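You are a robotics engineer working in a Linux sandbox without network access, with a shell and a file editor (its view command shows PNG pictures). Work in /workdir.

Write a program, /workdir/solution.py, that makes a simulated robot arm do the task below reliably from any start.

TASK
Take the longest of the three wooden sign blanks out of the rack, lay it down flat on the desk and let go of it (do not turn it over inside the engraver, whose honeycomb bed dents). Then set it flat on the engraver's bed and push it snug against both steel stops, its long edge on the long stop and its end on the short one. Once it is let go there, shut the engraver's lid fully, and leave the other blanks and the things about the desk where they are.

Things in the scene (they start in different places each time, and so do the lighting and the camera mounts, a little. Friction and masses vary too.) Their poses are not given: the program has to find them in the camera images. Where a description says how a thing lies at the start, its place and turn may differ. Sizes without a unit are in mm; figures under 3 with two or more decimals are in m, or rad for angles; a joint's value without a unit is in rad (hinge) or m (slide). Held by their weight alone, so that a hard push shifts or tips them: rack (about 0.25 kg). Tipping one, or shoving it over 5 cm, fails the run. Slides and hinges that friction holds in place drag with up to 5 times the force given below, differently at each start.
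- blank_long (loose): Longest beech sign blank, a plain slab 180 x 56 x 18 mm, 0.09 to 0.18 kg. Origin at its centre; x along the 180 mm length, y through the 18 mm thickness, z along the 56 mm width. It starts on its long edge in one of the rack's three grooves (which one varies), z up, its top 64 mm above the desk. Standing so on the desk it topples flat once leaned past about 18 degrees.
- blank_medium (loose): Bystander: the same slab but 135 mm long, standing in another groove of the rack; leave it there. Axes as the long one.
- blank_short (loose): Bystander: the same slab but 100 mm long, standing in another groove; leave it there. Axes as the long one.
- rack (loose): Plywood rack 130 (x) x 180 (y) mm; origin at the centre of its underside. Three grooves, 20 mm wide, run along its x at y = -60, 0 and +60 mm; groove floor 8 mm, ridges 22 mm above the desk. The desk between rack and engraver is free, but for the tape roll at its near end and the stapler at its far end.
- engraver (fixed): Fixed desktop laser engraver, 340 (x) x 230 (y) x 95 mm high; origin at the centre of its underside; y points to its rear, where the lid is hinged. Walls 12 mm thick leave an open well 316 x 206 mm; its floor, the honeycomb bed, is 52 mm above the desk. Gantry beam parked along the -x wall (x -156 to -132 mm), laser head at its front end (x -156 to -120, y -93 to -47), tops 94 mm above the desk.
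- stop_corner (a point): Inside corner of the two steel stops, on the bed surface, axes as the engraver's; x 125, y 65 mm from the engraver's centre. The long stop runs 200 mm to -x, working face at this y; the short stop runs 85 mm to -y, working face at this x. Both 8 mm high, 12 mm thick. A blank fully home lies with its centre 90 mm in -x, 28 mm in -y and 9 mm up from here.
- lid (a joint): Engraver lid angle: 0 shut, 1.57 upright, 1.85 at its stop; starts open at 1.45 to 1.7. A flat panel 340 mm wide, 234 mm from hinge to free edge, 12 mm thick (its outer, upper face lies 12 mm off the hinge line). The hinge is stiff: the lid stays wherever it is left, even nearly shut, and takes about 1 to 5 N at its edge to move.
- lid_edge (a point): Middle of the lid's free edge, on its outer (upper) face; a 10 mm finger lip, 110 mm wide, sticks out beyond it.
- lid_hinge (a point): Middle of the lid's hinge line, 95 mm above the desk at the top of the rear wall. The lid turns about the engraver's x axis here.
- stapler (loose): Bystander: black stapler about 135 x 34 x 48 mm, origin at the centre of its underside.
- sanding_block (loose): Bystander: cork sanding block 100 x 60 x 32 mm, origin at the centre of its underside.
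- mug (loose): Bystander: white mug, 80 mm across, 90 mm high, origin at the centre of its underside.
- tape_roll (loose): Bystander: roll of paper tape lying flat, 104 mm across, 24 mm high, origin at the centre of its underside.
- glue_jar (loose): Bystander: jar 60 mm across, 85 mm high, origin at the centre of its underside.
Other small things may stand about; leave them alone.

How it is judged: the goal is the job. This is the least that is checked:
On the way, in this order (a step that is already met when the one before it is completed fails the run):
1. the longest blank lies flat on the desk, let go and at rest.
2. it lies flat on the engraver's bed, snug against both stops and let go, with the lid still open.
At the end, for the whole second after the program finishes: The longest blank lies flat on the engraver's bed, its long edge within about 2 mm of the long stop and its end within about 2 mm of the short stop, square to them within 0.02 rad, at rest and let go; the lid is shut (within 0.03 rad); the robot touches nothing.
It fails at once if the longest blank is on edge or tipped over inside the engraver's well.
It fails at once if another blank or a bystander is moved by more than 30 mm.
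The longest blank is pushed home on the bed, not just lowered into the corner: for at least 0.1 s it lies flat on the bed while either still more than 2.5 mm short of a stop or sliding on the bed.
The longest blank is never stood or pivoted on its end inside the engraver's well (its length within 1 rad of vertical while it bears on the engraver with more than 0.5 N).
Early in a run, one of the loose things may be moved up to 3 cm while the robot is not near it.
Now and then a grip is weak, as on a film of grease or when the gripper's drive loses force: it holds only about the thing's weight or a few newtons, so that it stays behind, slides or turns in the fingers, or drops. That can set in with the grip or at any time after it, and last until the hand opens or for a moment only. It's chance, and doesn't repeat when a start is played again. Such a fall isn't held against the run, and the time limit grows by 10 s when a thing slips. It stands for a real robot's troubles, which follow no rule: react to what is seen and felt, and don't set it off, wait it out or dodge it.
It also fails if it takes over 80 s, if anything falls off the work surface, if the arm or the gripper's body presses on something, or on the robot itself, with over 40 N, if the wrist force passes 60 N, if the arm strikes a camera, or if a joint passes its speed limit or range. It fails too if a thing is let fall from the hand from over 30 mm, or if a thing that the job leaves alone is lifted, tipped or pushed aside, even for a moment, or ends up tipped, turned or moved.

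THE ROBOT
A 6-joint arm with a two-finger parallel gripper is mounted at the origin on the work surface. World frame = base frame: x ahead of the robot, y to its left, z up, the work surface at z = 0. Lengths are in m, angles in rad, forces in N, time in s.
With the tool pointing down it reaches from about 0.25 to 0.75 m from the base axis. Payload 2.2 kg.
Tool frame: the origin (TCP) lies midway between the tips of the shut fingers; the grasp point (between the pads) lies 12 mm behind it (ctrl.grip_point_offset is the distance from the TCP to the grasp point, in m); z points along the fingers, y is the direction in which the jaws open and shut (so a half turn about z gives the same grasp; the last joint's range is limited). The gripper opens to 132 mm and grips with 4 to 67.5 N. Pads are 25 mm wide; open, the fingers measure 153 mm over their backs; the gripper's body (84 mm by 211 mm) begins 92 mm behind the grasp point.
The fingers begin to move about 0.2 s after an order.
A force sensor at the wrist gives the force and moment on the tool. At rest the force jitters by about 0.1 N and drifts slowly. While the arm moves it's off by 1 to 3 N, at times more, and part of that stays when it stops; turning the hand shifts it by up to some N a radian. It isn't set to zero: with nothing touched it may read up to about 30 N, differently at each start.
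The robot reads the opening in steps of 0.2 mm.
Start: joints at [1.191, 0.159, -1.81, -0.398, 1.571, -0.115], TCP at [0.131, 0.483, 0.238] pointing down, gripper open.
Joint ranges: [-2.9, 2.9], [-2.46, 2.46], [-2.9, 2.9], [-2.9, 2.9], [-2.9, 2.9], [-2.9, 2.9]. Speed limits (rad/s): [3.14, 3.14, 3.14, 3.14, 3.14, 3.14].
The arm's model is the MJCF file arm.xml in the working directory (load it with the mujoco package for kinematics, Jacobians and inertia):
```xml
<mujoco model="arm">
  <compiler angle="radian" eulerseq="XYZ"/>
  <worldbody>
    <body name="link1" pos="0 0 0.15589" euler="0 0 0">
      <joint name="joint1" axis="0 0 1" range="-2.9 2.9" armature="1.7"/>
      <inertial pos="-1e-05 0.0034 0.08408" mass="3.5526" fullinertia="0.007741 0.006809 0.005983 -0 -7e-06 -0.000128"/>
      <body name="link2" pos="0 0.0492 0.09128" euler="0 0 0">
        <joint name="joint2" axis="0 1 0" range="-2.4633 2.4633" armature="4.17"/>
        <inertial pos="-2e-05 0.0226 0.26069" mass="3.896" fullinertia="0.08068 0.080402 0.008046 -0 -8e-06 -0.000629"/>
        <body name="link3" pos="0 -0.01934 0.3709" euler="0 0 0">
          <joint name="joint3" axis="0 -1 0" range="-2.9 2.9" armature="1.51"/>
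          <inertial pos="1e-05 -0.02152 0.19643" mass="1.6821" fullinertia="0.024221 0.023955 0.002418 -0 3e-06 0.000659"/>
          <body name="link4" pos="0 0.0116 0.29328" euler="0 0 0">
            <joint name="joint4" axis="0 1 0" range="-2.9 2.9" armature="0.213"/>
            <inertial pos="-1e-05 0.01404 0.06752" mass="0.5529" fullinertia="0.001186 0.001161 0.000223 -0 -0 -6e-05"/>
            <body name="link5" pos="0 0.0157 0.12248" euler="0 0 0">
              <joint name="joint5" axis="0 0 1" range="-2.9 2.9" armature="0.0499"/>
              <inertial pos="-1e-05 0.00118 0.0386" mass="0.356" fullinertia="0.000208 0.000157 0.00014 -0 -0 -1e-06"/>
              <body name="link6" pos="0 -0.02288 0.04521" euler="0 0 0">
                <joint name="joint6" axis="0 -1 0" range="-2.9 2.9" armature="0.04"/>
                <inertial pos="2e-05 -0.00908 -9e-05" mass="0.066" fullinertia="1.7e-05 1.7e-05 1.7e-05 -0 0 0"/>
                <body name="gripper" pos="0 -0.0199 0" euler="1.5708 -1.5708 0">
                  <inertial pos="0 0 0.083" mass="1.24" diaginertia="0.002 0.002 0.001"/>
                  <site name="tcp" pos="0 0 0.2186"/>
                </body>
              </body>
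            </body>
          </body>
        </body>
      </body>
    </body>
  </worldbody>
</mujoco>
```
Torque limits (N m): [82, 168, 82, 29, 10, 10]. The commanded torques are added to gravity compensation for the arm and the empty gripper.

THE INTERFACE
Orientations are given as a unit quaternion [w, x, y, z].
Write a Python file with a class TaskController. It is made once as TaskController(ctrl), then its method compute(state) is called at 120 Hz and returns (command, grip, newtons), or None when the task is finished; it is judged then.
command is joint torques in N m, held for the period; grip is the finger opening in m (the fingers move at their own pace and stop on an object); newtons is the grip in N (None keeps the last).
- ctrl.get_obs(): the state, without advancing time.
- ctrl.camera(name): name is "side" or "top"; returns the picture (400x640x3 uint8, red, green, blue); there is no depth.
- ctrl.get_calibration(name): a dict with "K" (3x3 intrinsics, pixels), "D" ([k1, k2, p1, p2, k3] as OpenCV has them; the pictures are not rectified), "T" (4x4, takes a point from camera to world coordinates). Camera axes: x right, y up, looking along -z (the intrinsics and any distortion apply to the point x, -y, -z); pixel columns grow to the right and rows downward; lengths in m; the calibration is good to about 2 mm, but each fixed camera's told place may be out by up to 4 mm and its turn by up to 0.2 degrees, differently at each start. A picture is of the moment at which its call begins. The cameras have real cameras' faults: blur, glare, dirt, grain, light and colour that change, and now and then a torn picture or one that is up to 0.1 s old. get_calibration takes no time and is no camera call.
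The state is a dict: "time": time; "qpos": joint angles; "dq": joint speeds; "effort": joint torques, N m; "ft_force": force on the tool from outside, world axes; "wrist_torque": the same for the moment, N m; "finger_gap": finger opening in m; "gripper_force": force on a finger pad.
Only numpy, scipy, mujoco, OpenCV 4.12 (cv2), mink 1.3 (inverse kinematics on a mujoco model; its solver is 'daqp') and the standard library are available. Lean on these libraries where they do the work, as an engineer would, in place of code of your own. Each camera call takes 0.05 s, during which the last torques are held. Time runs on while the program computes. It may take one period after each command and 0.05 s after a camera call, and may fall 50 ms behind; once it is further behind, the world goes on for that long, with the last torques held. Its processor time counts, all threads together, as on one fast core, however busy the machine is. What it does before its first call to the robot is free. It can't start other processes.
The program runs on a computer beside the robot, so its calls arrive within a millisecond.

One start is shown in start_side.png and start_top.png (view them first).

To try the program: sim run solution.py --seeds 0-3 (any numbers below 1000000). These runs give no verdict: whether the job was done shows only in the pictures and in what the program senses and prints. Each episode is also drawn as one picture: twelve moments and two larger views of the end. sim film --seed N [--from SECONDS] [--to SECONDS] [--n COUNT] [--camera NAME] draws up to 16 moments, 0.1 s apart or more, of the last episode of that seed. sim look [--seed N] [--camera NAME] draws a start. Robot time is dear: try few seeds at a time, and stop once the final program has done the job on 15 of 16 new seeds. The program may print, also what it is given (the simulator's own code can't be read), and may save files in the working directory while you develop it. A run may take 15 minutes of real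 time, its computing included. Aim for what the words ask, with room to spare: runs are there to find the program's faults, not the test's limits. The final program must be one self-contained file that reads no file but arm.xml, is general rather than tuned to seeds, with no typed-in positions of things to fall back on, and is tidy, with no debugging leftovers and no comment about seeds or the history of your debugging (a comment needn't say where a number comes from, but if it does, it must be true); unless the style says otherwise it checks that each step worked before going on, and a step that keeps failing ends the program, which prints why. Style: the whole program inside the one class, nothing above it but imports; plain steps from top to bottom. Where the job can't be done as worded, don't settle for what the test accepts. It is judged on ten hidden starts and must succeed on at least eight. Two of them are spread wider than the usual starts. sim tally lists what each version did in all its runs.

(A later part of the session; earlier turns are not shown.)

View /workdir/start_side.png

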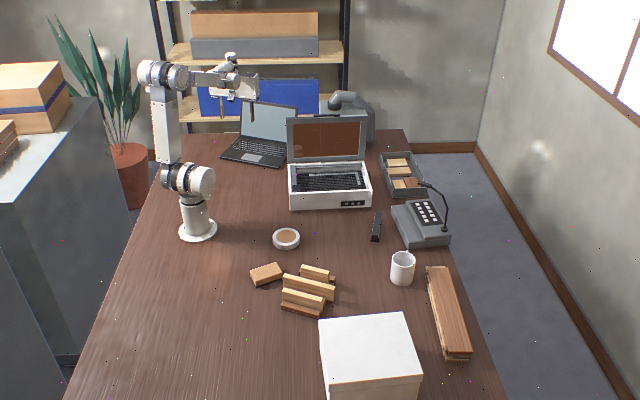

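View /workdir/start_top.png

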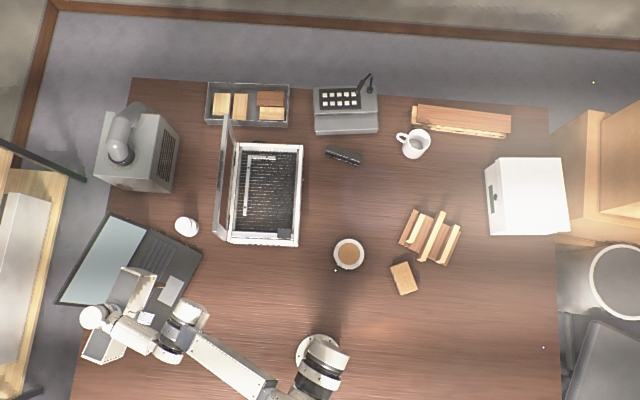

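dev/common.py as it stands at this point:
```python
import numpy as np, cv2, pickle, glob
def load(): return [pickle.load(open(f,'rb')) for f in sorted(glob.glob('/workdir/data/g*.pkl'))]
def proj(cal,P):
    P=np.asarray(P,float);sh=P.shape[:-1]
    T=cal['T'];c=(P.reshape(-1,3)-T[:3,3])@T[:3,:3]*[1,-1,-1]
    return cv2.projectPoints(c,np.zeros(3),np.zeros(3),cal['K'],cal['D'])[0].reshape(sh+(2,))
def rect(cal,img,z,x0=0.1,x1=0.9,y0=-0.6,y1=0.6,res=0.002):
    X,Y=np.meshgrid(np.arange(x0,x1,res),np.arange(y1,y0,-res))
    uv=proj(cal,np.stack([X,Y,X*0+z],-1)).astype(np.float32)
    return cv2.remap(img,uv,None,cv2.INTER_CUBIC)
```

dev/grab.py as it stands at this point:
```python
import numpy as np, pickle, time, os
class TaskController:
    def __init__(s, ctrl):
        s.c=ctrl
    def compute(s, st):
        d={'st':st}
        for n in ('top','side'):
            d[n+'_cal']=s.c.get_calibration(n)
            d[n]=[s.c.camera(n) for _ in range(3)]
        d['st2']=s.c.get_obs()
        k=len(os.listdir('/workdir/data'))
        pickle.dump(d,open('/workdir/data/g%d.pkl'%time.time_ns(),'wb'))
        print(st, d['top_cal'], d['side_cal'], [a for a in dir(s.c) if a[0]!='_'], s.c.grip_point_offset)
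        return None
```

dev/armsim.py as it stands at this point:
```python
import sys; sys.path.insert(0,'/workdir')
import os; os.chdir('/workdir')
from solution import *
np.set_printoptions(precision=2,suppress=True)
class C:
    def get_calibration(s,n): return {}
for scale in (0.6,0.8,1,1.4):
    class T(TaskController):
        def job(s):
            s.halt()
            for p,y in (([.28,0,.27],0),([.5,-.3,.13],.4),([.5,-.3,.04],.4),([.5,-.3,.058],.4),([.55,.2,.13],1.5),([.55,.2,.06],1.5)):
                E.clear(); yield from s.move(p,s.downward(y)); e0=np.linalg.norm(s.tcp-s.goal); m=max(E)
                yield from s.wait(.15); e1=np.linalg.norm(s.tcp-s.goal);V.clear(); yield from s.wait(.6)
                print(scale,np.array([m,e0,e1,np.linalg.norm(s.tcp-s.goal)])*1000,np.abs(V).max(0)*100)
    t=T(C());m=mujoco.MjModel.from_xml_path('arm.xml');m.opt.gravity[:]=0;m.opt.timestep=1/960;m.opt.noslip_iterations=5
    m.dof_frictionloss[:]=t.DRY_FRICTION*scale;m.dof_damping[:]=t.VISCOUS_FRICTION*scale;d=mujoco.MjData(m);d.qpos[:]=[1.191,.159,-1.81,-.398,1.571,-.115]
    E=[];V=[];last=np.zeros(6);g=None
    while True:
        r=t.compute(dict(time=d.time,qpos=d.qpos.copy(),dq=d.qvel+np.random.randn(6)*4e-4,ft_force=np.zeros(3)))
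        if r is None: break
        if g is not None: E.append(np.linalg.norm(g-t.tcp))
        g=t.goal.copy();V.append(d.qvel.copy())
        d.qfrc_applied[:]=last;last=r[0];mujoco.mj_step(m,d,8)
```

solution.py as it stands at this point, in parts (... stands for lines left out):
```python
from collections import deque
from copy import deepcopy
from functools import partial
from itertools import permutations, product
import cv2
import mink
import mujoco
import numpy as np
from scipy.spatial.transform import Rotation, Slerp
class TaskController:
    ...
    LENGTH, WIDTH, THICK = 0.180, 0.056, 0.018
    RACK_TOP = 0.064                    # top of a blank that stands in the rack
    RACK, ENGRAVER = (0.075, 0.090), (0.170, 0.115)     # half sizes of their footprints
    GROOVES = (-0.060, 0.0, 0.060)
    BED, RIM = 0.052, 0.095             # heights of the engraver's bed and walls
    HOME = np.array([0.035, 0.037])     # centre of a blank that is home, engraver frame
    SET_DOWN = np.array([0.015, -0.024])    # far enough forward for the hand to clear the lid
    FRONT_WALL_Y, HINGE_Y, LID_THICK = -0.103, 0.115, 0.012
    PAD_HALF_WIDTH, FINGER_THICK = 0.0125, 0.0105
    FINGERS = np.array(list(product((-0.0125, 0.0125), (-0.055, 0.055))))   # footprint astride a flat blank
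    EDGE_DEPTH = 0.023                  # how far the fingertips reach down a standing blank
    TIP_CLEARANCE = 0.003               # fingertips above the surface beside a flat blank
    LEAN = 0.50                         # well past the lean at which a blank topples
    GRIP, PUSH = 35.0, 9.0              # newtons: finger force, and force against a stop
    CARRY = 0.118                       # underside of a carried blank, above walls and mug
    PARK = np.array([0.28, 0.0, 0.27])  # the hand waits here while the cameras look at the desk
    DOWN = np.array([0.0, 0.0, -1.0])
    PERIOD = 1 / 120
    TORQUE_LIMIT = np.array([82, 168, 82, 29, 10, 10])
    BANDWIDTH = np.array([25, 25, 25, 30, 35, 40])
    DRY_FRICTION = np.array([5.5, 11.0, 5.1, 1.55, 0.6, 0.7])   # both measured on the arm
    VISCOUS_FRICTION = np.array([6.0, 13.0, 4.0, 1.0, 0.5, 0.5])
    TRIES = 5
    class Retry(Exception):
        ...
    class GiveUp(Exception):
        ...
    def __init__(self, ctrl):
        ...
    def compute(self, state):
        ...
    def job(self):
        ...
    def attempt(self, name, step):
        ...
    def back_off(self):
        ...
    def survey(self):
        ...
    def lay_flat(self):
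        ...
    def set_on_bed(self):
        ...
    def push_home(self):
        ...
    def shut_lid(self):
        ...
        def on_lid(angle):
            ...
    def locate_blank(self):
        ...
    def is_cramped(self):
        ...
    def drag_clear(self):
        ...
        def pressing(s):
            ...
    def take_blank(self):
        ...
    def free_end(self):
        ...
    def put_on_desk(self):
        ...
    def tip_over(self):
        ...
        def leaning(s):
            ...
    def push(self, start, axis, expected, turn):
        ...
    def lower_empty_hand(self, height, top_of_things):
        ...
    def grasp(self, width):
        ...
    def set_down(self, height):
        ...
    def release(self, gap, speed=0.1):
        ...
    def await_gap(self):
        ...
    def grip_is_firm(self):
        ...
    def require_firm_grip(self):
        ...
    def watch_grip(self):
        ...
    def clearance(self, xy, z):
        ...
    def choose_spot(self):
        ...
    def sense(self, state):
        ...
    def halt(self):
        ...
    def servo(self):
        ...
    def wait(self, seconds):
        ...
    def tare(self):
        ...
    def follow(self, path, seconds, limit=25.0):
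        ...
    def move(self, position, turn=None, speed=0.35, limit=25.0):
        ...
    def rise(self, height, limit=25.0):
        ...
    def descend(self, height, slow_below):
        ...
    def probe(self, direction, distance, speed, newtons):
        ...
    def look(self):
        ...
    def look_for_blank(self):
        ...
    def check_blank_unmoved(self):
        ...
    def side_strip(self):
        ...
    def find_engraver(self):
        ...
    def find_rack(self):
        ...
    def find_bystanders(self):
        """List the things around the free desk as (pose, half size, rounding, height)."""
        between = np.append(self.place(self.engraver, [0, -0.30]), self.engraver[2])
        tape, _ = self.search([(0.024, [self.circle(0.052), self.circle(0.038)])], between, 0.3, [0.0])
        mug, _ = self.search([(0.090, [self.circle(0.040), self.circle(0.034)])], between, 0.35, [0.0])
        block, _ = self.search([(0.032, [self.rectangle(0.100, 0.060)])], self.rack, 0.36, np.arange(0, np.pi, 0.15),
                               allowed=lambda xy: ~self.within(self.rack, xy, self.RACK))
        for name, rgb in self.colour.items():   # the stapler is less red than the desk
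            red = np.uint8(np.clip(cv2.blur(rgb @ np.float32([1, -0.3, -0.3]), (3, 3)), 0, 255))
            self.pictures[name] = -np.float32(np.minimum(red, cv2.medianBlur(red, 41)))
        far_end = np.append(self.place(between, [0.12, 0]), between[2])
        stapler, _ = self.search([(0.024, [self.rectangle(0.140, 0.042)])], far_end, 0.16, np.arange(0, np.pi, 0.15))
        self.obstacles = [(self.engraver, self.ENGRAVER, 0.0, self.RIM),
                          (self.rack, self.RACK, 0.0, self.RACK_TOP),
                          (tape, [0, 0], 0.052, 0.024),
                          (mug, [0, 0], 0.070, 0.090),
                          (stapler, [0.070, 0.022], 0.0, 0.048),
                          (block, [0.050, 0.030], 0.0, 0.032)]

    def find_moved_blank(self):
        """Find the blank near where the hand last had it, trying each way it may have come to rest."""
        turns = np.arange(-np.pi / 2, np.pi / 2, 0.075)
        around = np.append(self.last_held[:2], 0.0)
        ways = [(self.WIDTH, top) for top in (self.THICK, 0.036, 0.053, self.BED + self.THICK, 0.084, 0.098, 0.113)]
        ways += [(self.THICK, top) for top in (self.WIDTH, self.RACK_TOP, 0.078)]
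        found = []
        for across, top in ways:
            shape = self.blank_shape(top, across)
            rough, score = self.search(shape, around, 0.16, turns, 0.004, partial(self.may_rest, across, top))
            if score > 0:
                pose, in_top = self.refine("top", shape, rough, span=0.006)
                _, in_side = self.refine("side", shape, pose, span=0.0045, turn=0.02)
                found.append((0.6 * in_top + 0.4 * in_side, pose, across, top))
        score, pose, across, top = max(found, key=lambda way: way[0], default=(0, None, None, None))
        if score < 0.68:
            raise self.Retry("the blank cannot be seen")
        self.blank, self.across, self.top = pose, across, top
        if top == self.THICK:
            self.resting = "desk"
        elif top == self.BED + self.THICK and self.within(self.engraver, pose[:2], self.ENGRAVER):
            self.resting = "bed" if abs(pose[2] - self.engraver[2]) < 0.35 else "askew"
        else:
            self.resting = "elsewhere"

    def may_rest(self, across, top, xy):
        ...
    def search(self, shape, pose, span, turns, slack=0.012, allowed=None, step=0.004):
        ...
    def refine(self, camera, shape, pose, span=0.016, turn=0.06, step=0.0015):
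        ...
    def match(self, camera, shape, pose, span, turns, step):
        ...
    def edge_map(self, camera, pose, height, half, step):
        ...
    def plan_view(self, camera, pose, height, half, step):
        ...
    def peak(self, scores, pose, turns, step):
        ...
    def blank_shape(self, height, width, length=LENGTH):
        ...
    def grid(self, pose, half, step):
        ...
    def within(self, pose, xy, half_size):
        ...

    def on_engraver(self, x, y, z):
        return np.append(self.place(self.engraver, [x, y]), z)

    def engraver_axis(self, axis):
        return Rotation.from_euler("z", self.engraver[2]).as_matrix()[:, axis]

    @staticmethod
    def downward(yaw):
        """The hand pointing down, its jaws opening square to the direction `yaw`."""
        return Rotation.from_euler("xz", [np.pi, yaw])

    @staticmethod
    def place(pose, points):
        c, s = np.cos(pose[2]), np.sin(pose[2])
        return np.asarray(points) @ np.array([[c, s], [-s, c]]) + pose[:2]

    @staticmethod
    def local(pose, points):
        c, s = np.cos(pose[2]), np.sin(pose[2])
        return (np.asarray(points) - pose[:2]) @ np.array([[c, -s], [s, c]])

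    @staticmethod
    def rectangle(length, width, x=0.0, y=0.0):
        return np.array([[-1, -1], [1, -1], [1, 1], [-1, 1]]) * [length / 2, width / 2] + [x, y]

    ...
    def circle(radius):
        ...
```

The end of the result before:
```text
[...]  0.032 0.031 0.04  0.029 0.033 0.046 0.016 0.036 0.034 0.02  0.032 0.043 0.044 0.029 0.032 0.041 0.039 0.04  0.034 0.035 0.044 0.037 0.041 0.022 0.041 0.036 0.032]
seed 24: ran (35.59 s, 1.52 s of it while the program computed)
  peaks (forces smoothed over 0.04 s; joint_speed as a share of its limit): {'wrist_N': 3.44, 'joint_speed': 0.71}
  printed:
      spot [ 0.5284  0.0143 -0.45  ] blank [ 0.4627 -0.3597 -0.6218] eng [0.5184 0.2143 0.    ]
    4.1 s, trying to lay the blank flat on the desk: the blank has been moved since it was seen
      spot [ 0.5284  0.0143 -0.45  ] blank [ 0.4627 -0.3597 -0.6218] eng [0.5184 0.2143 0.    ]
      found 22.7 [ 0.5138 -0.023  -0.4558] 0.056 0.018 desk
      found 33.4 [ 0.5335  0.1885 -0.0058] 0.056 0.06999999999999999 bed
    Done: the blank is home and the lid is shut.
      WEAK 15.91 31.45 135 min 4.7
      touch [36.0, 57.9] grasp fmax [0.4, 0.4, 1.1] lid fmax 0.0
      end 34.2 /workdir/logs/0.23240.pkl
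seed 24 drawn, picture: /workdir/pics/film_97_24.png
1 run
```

```bash
cd /workdir; sim run solution.py --seeds 1000-1007 | tee /tmp/f1.txt | cut -c1-200
```

```text
seed 1000: ran (54.75 s, 1.35 s of it while the program computed)
  peaks (forces smoothed over 0.04 s; joint_speed as a share of its limit): {'wrist_N': 13.18, 'joint_speed': 0.71}
  printed:
    23.5 s: the grip is weak, gripping again
    25.0 s: the grip is weak, gripping again
    Done: the blank is home and the lid is shut.
seed 1001: ran (51.74 s, 1.3 s of it while the program computed)
  peaks (forces smoothed over 0.04 s; joint_speed as a share of its limit): {'wrist_N': 13.46, 'joint_speed': 0.71}
  printed:
    Done: the blank is home and the lid is shut.
seed 1002: ran (52.38 s, 1.37 s of it while the program computed)
  peaks (forces smoothed over 0.04 s; joint_speed as a share of its limit): {'wrist_N': 13.33, 'joint_speed': 0.71}
  printed:
    Done: the blank is home and the lid is shut.
seed 1003: ran (52.01 s, 1.35 s of it while the program computed)
  peaks (forces smoothed over 0.04 s; joint_speed as a share of its limit): {'wrist_N': 12.69, 'joint_speed': 0.71}
  printed:
    Done: the blank is home and the lid is shut.
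seed 1004: ran (48.93 s, 2.79 s of it while the program computed)
  peaks (forces smoothed over 0.04 s; joint_speed as a share of its limit): {'wrist_N': 8.11, 'joint_speed': 0.71}
  printed:
    17.8 s, trying to lay the blank flat on the desk: the blank is not lying flat on the desk
    25.2 s, trying to lay the blank flat on the desk: the fingers closed to 2 mm
    32.9 s, trying to lay the blank flat on the desk: the fingers closed to 40 mm
    40.3 s, trying to lay the blank flat on the desk: the fingers closed to 40 mm
    47.6 s, trying to lay the blank flat on the desk: the fingers closed to 40 mm
    Stopping: could not lay the blank flat on the desk in 5 tries
seed 1005: ran (52.81 s, 1.3 s of it while the program computed)
  peaks (forces smoothed over 0.04 s; joint_speed as a share of its limit): {'wrist_N': 16.09, 'joint_speed': 0.71}
  printed:
    Done: the blank is home and the lid is shut.
seed 1006: ran (51.44 s, 1.26 s of it while the program computed)
  peaks (forces smoothed over 0.04 s; joint_speed as a share of its limit): {'wrist_N': 11.21, 'joint_speed': 0.79}
  printed:
    Done: the blank is home and the lid is shut.
seed 1007: ran (52.12 s, 1.29 s of it while the program computed)
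  peaks (forces smoothed over 0.04 s; joint_speed as a share of its limit): {'wrist_N': 12.12, 'joint_speed': 0.71}
  printed:
    Done: the blank is home and the lid is shut.
seed 1000 drawn, picture: /workdir/pics/film_105_1000.png
seed 1001 drawn, picture: /workdir/pics/film_105_1001.png
seed 1002 drawn, picture: /workdir/pics/film_105_1002.png
seed 1003 drawn, picture: /workdir/pics/film_105_1003.png
seed 1004 drawn, picture: /workdir/pics/film_105_1004.png
seed 1005 drawn, picture: /workdir/pics/film_105_1005.png
seed 1006 drawn, picture: /workdir/pics/film_105_1006.png
seed 1007 drawn, picture: /workdir/pics/film_105_1007.png
8 run
```

```bash
cd /workdir; sim film --seed 1004 --from 10 --to 17.8 --n 16 --camera side
```

View /workdir/pics/film_105_1004.png

```text
picture: /workdir/pics/part_2_1004.png
```

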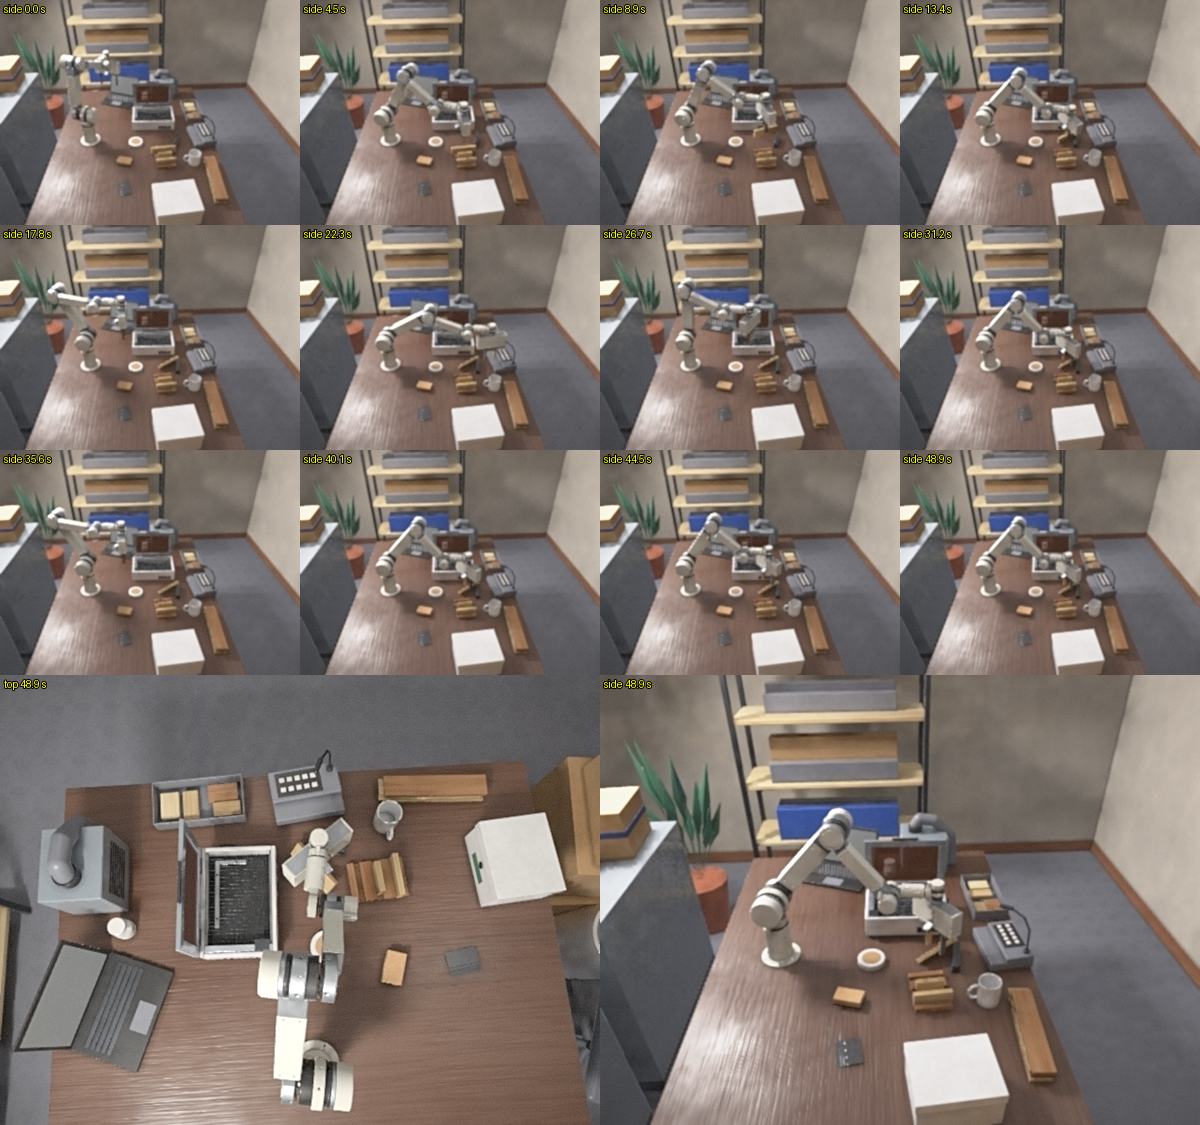

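```bash
cd /workdir; (cat solution.py dev/wrap.py; echo '
_D=TaskController
class TaskController(_D):
    TRIES=2
    def back_off(self):
        raise self.GiveUp("x")
        yield
    def set_on_bed(self):
        raise self.GiveUp("x")
        yield
    def find_bystanders(self):
        super().find_bystanders(); print([o[0] for o in self.obstacles])') > dev/one.py; sim run dev/one.py --seeds 1004 | cut -c1-300; python3 - <<'E'
import sys,pickle,glob,os;sys.path.insert(0,'dev')
from common import *
f=max(glob.glob('logs/*.pkl'),key=os.path.getmtime);print(f)
d=pickle.load(open(f,'rb'))
cv2.imwrite('/tmp/a.png',np.vstack([np.hstack([rect(d['cal'][c],l[2][c],0.024,0.4,0.9,-0.3,0.2,0.001)[...,::-1] for l in d['looks']]) for c in('top','side')]))
E
```

View /tmp/a.png

```text
seed 1004: ran (20.0 s, 0.98 s of it while the program computed)
  peaks (forces smoothed over 0.04 s; joint_speed as a share of its limit): {'wrist_N': 9.19, 'joint_speed': 0.71}
  printed:
    [array([ 0.5021,  0.1949, -0.03  ]), array([ 0.556 , -0.2475,  0.0692]), array([ 0.3541, -0.0688, -0.03  ]), array([ 0.7556, -0.2929, -0.03  ]), array([ 0.5339,  0.0539, -0.03  ]), array([ 0.2727, -0.2672,  2.9192])]
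      spot [ 0.5955 -0.028   0.57  ] blank [ 0.5515 -0.1865  0.0772] eng [ 0.5021  0.1949 -0.03  ]
      found 17.9 [ 0.6007 -0.0405  0.6242] 0.056 0.053 elsewhere
    17.9 s, trying to lay the blank flat on the desk: the blank is not lying flat on the desk
    Stopping: x
      touch [32.2] grasp fmax [4.1, 0.6] lid fmax 0.0
      end 17.9 /workdir/logs/0.22676.pkl
seed 1004 drawn, picture: /workdir/pics/film_106_1004.png
1 run
logs/0.22676.pkl
```

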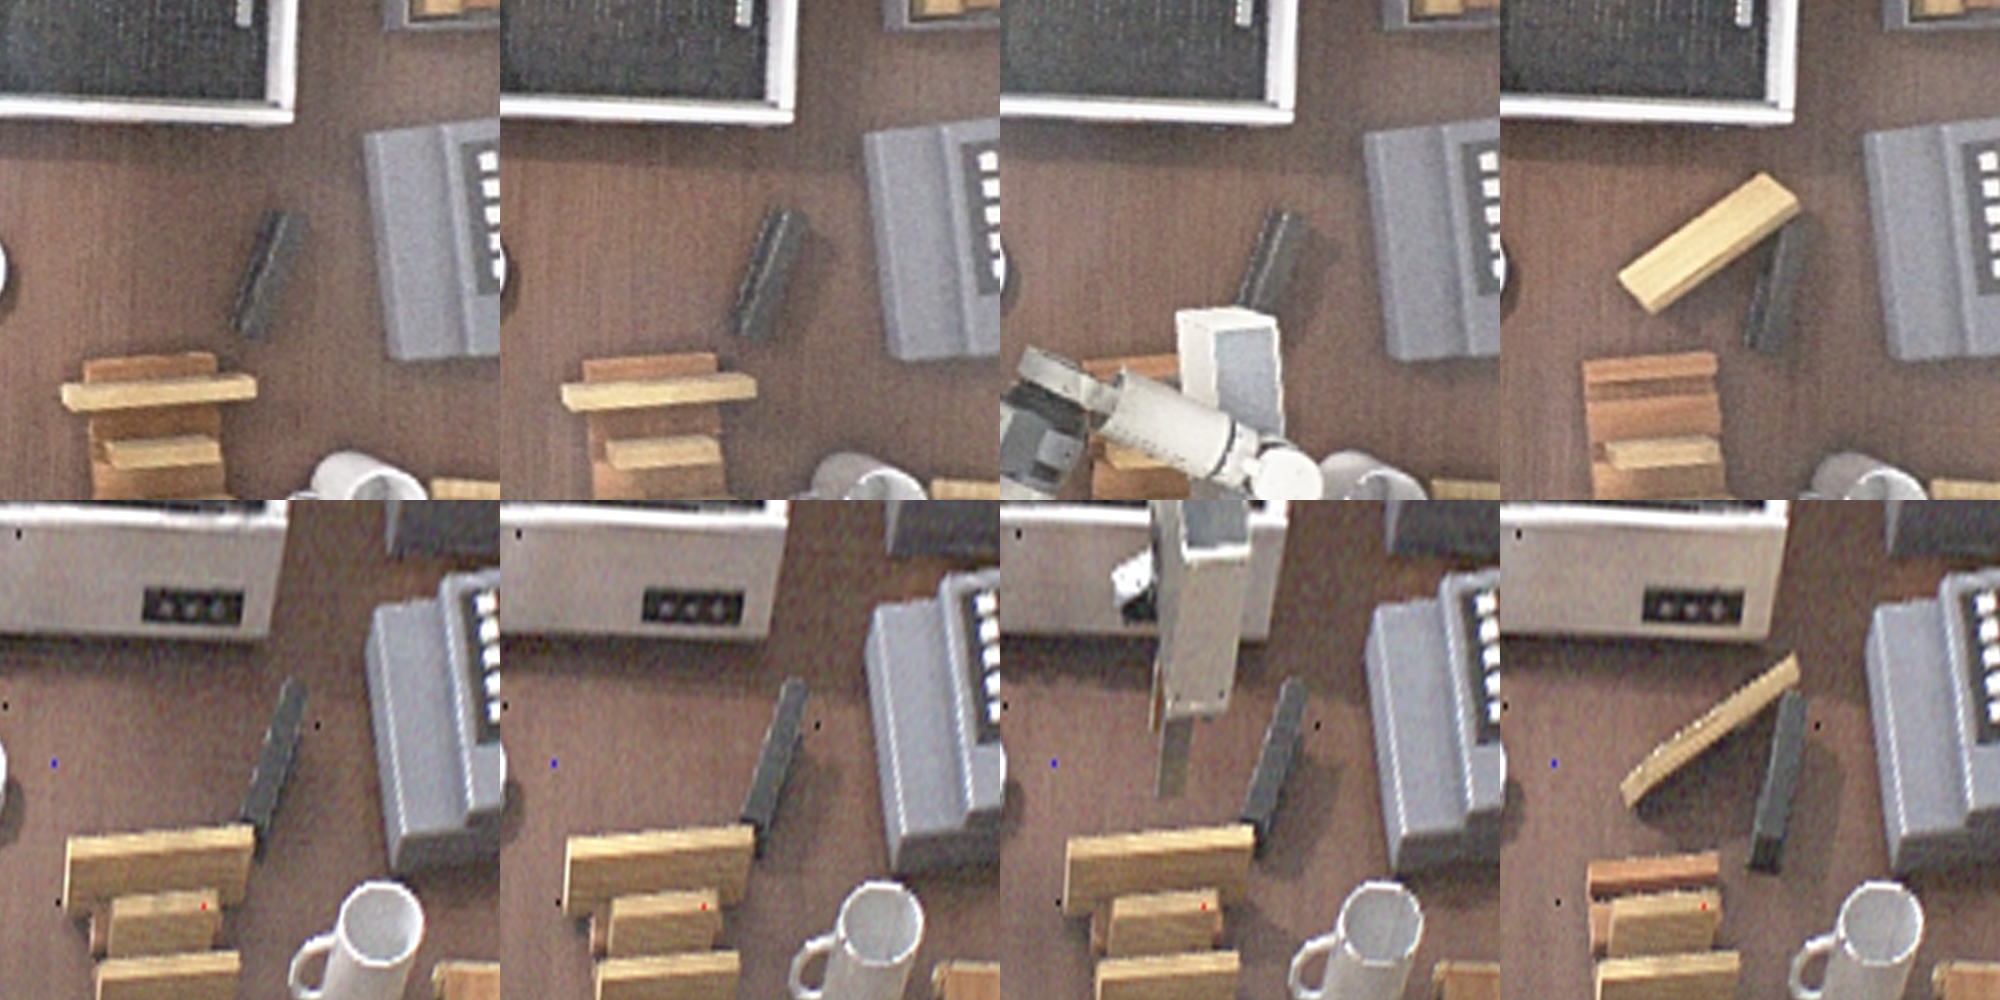

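```bash
cd /workdir; sim run dev/grab.py --seeds 200-259 >/dev/null; cat > dev/t5.py <<'E'
import sys,os,time;sys.path.insert(0,'/workdir');sys.path.insert(0,'/workdir/dev');os.chdir('/workdir')
from common import *
from solution import *
from multiprocessing import Pool
np.set_printoptions(precision=2,suppress=True,linewidth=200)
S=[({c:d[c+'_cal'] for c in('top','side')},{c:np.median(d[c],0) for c in('top','side')}) for d in load()]
for f in sorted(glob.glob('logs/*.pkl')):
    d=pickle.load(open(f,'rb'))
    if len(d['looks'][1])==3: S.append((d['cal'],d['looks'][1][2]))
def old(rgb):
    red=np.uint8(np.clip(cv2.blur(rgb@np.float32([1,-.3,-.3]),(3,3)),0,255));return -np.float32(np.minimum(red,cv2.medianBlur(red,41)))
def hue(rgb,clip=True,k=600):
    b=cv2.blur(rgb,(3,3));h=np.uint8(np.clip(128+k*((b[...,0]+5)/(b.sum(2)+15)-1/3)*1.5,0,255))
    return -np.float32(np.minimum(h,cv2.medianBlur(h,41)) if clip else h)
R=lambda l,w:TaskController.rectangle(l,w)
F={'old':(old,[(.024,[R(.14,.042)])]),'hue':(hue,[(.024,[R(.14,.042)])]),'hue_nc':(lambda r:hue(r,False),[(.024,[R(.14,.042)])]),
 'both':(lambda r:hue(r)+old(r),[(.024,[R(.14,.042)])]),'both2':(lambda r:hue(r)+2*old(r),[(.024,[R(.14,.042)])])}
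def run(i):
    cal,col=S[i]
    class C:
        def get_calibration(s,n): return cal[n]
    t=TaskController(C());t.colour={c:np.float32(v) for c,v in col.items()};t.pictures={n:v@np.float32([.2,.5,.3]) for n,v in t.colour.items()}
    t.find_engraver();fe=np.append(t.place(t.engraver,[.12,-.30]),t.engraver[2]);o={}
    for k,(f,sh) in F.items():
        t.pictures={n:f(v) for n,v in t.colour.items()}
        p,s=t.search(sh,fe,.16,np.arange(0,np.pi,.15))
        p2,s2=t.search(sh,fe,.16,np.arange(0,np.pi,.15),allowed=lambda xy:~t.within(p,xy,[.11,.035]))
        o[k]=(p,s,s2)
    return o
O=Pool(4).map(run,range(len(S)))
for k in F:
    m=np.array([o[k][1]-o[k][2] for o in O]);s=np.array([o[k][1] for o in O])
    off=[(i,round(float(np.linalg.norm(o[k][0][:2]-np.median([v[0][:2] for v in o.values()],0))),3)) for i,o in enumerate(O)]
    print(k,len(O),'margin',np.sort(m)[:8],'at',np.argsort(m)[:8],'med %.2f'%np.median(m),'minscore %.2f'%s.min(),'off',[x for x in off if x[1]>.012])
E
python3 dev/t5.py
```

```text
old 145 margin [0.01 0.04 0.07 0.08 0.08 0.1  0.12 0.12] at [131  86 107 102 133 137 124 114] med 0.27 minscore 0.47 off [(28, 0.037), (107, 0.032), (131, 0.187)]
hue 145 margin [0.18 0.21 0.22 0.23 0.23 0.24 0.24 0.24] at [ 88  51 102  73  74  38  56 134] med 0.35 minscore 0.63 off []
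hue_nc 145 margin [0.14 0.19 0.22 0.22 0.24 0.24 0.25 0.25] at [ 88 114 102 112 111  56  37 123] med 0.34 minscore 0.65 off []
both 145 margin [0.2  0.24 0.25 0.26 0.26 0.28 0.29 0.29] at [ 88  51  28 107  73 102 111  79] med 0.39 minscore 0.60 off []
both2 145 margin [0.08 0.21 0.21 0.24 0.26 0.27 0.29 0.29] at [ 28 107  88 102  51 134  79 111] med 0.39 minscore 0.52 off []
```

```bash
cd /workdir; python3 - <<'E'
s=open('solution.py').read()
i=s.index('    def find_bystanders'); j=s.index('        self.obstacles = ')
s=s[:i]+'''    def find_bystanders(self):
        """List the things around the free desk as (pose, half size, rounding, height)."""
        between = np.append(self.place(self.engraver, [0, -0.30]), self.engraver[2])
        far_end = np.append(self.place(between, [0.12, 0]), between[2])
        turns = np.arange(0, np.pi, 0.15)
        tape, tape_score = self.search([(0.024, [self.circle(0.052), self.circle(0.038)])], between, 0.3, [0.0])
        mug, _ = self.search([(0.090, [self.circle(0.040), self.circle(0.034)])], between, 0.35, [0.0])
        block, _ = self.search([(0.032, [self.rectangle(0.100, 0.060)])], self.rack, 0.36, turns,
                               allowed=lambda xy: ~self.within(self.rack, xy, self.RACK))
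        self.pictures = {name: self.greyness(rgb) for name, rgb in self.colour.items()}
        stapler, stapler_score = self.search([(0.024, [self.rectangle(0.140, 0.042)])], far_end, 0.16, turns)
        if min(tape_score, stapler_score) < 0.45:
            raise self.Retry("the ends of the free desk, tape roll and stapler, cannot be seen")
'''+s[j:]
s=s.replace('''    def find_moved_blank(self):''','''    @staticmethod
    def greyness(rgb):
        """A picture that is bright where things are less red than the desk; shadows keep its hue."""
        smooth = cv2.blur(rgb, (3, 3))
        red_share = (smooth[..., 0] + 5) / (smooth.sum(axis=2) + 15)
        redness = np.uint8(np.clip(128 + 900 * (red_share - 1 / 3), 0, 255))
        return -np.float32(np.minimum(redness, cv2.medianBlur(redness, 41)))

    def find_moved_blank(self):''')
open('solution.py','w').write(s)
E
python3 - <<'E'
s=open('/workdir/dev/t5.py').read()
s=s[:s.index('def old')]+'''
class T(TaskController):
    def search(s,sh,pose,span,turns,slack=.012,allowed=None):
        p,a=super().search(sh,pose,span,turns,slack,allowed)
        h=[.11,.035] if len(s.r)==5 else [.04,.04] if len(s.r)!=1 else [.1,.03]
        _,b=super().search(sh,pose,span,turns,slack,lambda xy:~s.within(p,xy,h)&(allowed(xy) if allowed else True))
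        s.r.append((a,a-b));return p,a
def run(i):
    cal,col=S[i]
    class C:
        def get_calibration(s,n): return cal[n]
    t=T(C());t.r=[];t.colour={c:np.float32(v) for c,v in col.items()};t.pictures={n:v@np.float32([.2,.5,.3]) for n,v in t.colour.items()}
    t.find_engraver();t.find_rack();t.find_bystanders();sp=t.choose_spot()
    im=rect(t.calibration['top'],np.uint8(col['top']),0.04,0.2,0.85,-0.52,0.15,res=0.0031)[...,::-1].copy()
    def dr(pose,poly,c):
        q=t.place(pose,poly);q=np.c_[q[:,0]-0.2,0.15-q[:,1]]/0.0031
        cv2.polylines(im,[np.int32(q*16)],True,c,1,cv2.LINE_AA,4)
    for p,h,r,z in t.obstacles[2:]: dr(p,t.circle(r) if r else t.rectangle(2*h[0],2*h[1]),(0,255,0))
    dr(sp,t.rectangle(.18,.074,0,-.028),(255,128,0));dr(t.blank,t.rectangle(.18,.018),(255,0,0))
    return t.r,im,t.clearance(t.place(sp,[(x,y) for x in np.linspace(-.09,.09,19) for y in (.009,-.028,-.065)]),0).min()
O=Pool(4).map(run,range(len(S)));A=np.array([o[0] for o in O])
for k,n in enumerate('engraver rack tape mug block stapler'.split()): print(n,'score',np.sort(A[:,k,0])[:4],'margin',np.sort(A[:,k,1])[:6],np.argsort(A[:,k,1])[:6])
print('room mm',np.sort([o[2] for o in O])[:10]*1000)
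out=[o[1] for o in O[60:120]]
cv2.imwrite('/tmp/m0.png',np.vstack([np.hstack(out[i*10:i*10+10]) for i in range(6)]))
'''
open('/workdir/dev/t6.py','w').write(s)
E
python3 dev/t6.py
```

View /tmp/m0.png

```text
engraver score [0.6  0.6  0.61 0.61] margin [0.2  0.2  0.2  0.2  0.21 0.21] [ 45   9  99 124 127  86]
rack score [0.69 0.7  0.71 0.71] margin [0.08 0.09 0.09 0.09 0.1  0.1 ] [70 73 15 82 78 81]
tape score [0.5  0.59 0.62 0.64] margin [0.24 0.26 0.33 0.35 0.37 0.37] [127 130 142 120 144 131]
mug score [0.43 0.44 0.46 0.48] margin [0.21 0.23 0.25 0.26 0.26 0.26] [31 12 25 45 99 77]
block score [0.77 0.84 0.84 0.87] margin [0.02 0.16 0.19 0.25 0.27 0.29] [ 68 121   1 127  86  29]
stapler score [0.63 0.63 0.64 0.65] margin [0.18 0.21 0.22 0.23 0.23 0.24] [ 88  51 102  73  74  38]
room mm [14.37 16.11 16.75 17.75 17.75 21.69 21.96 21.98 22.78 23.93]
```

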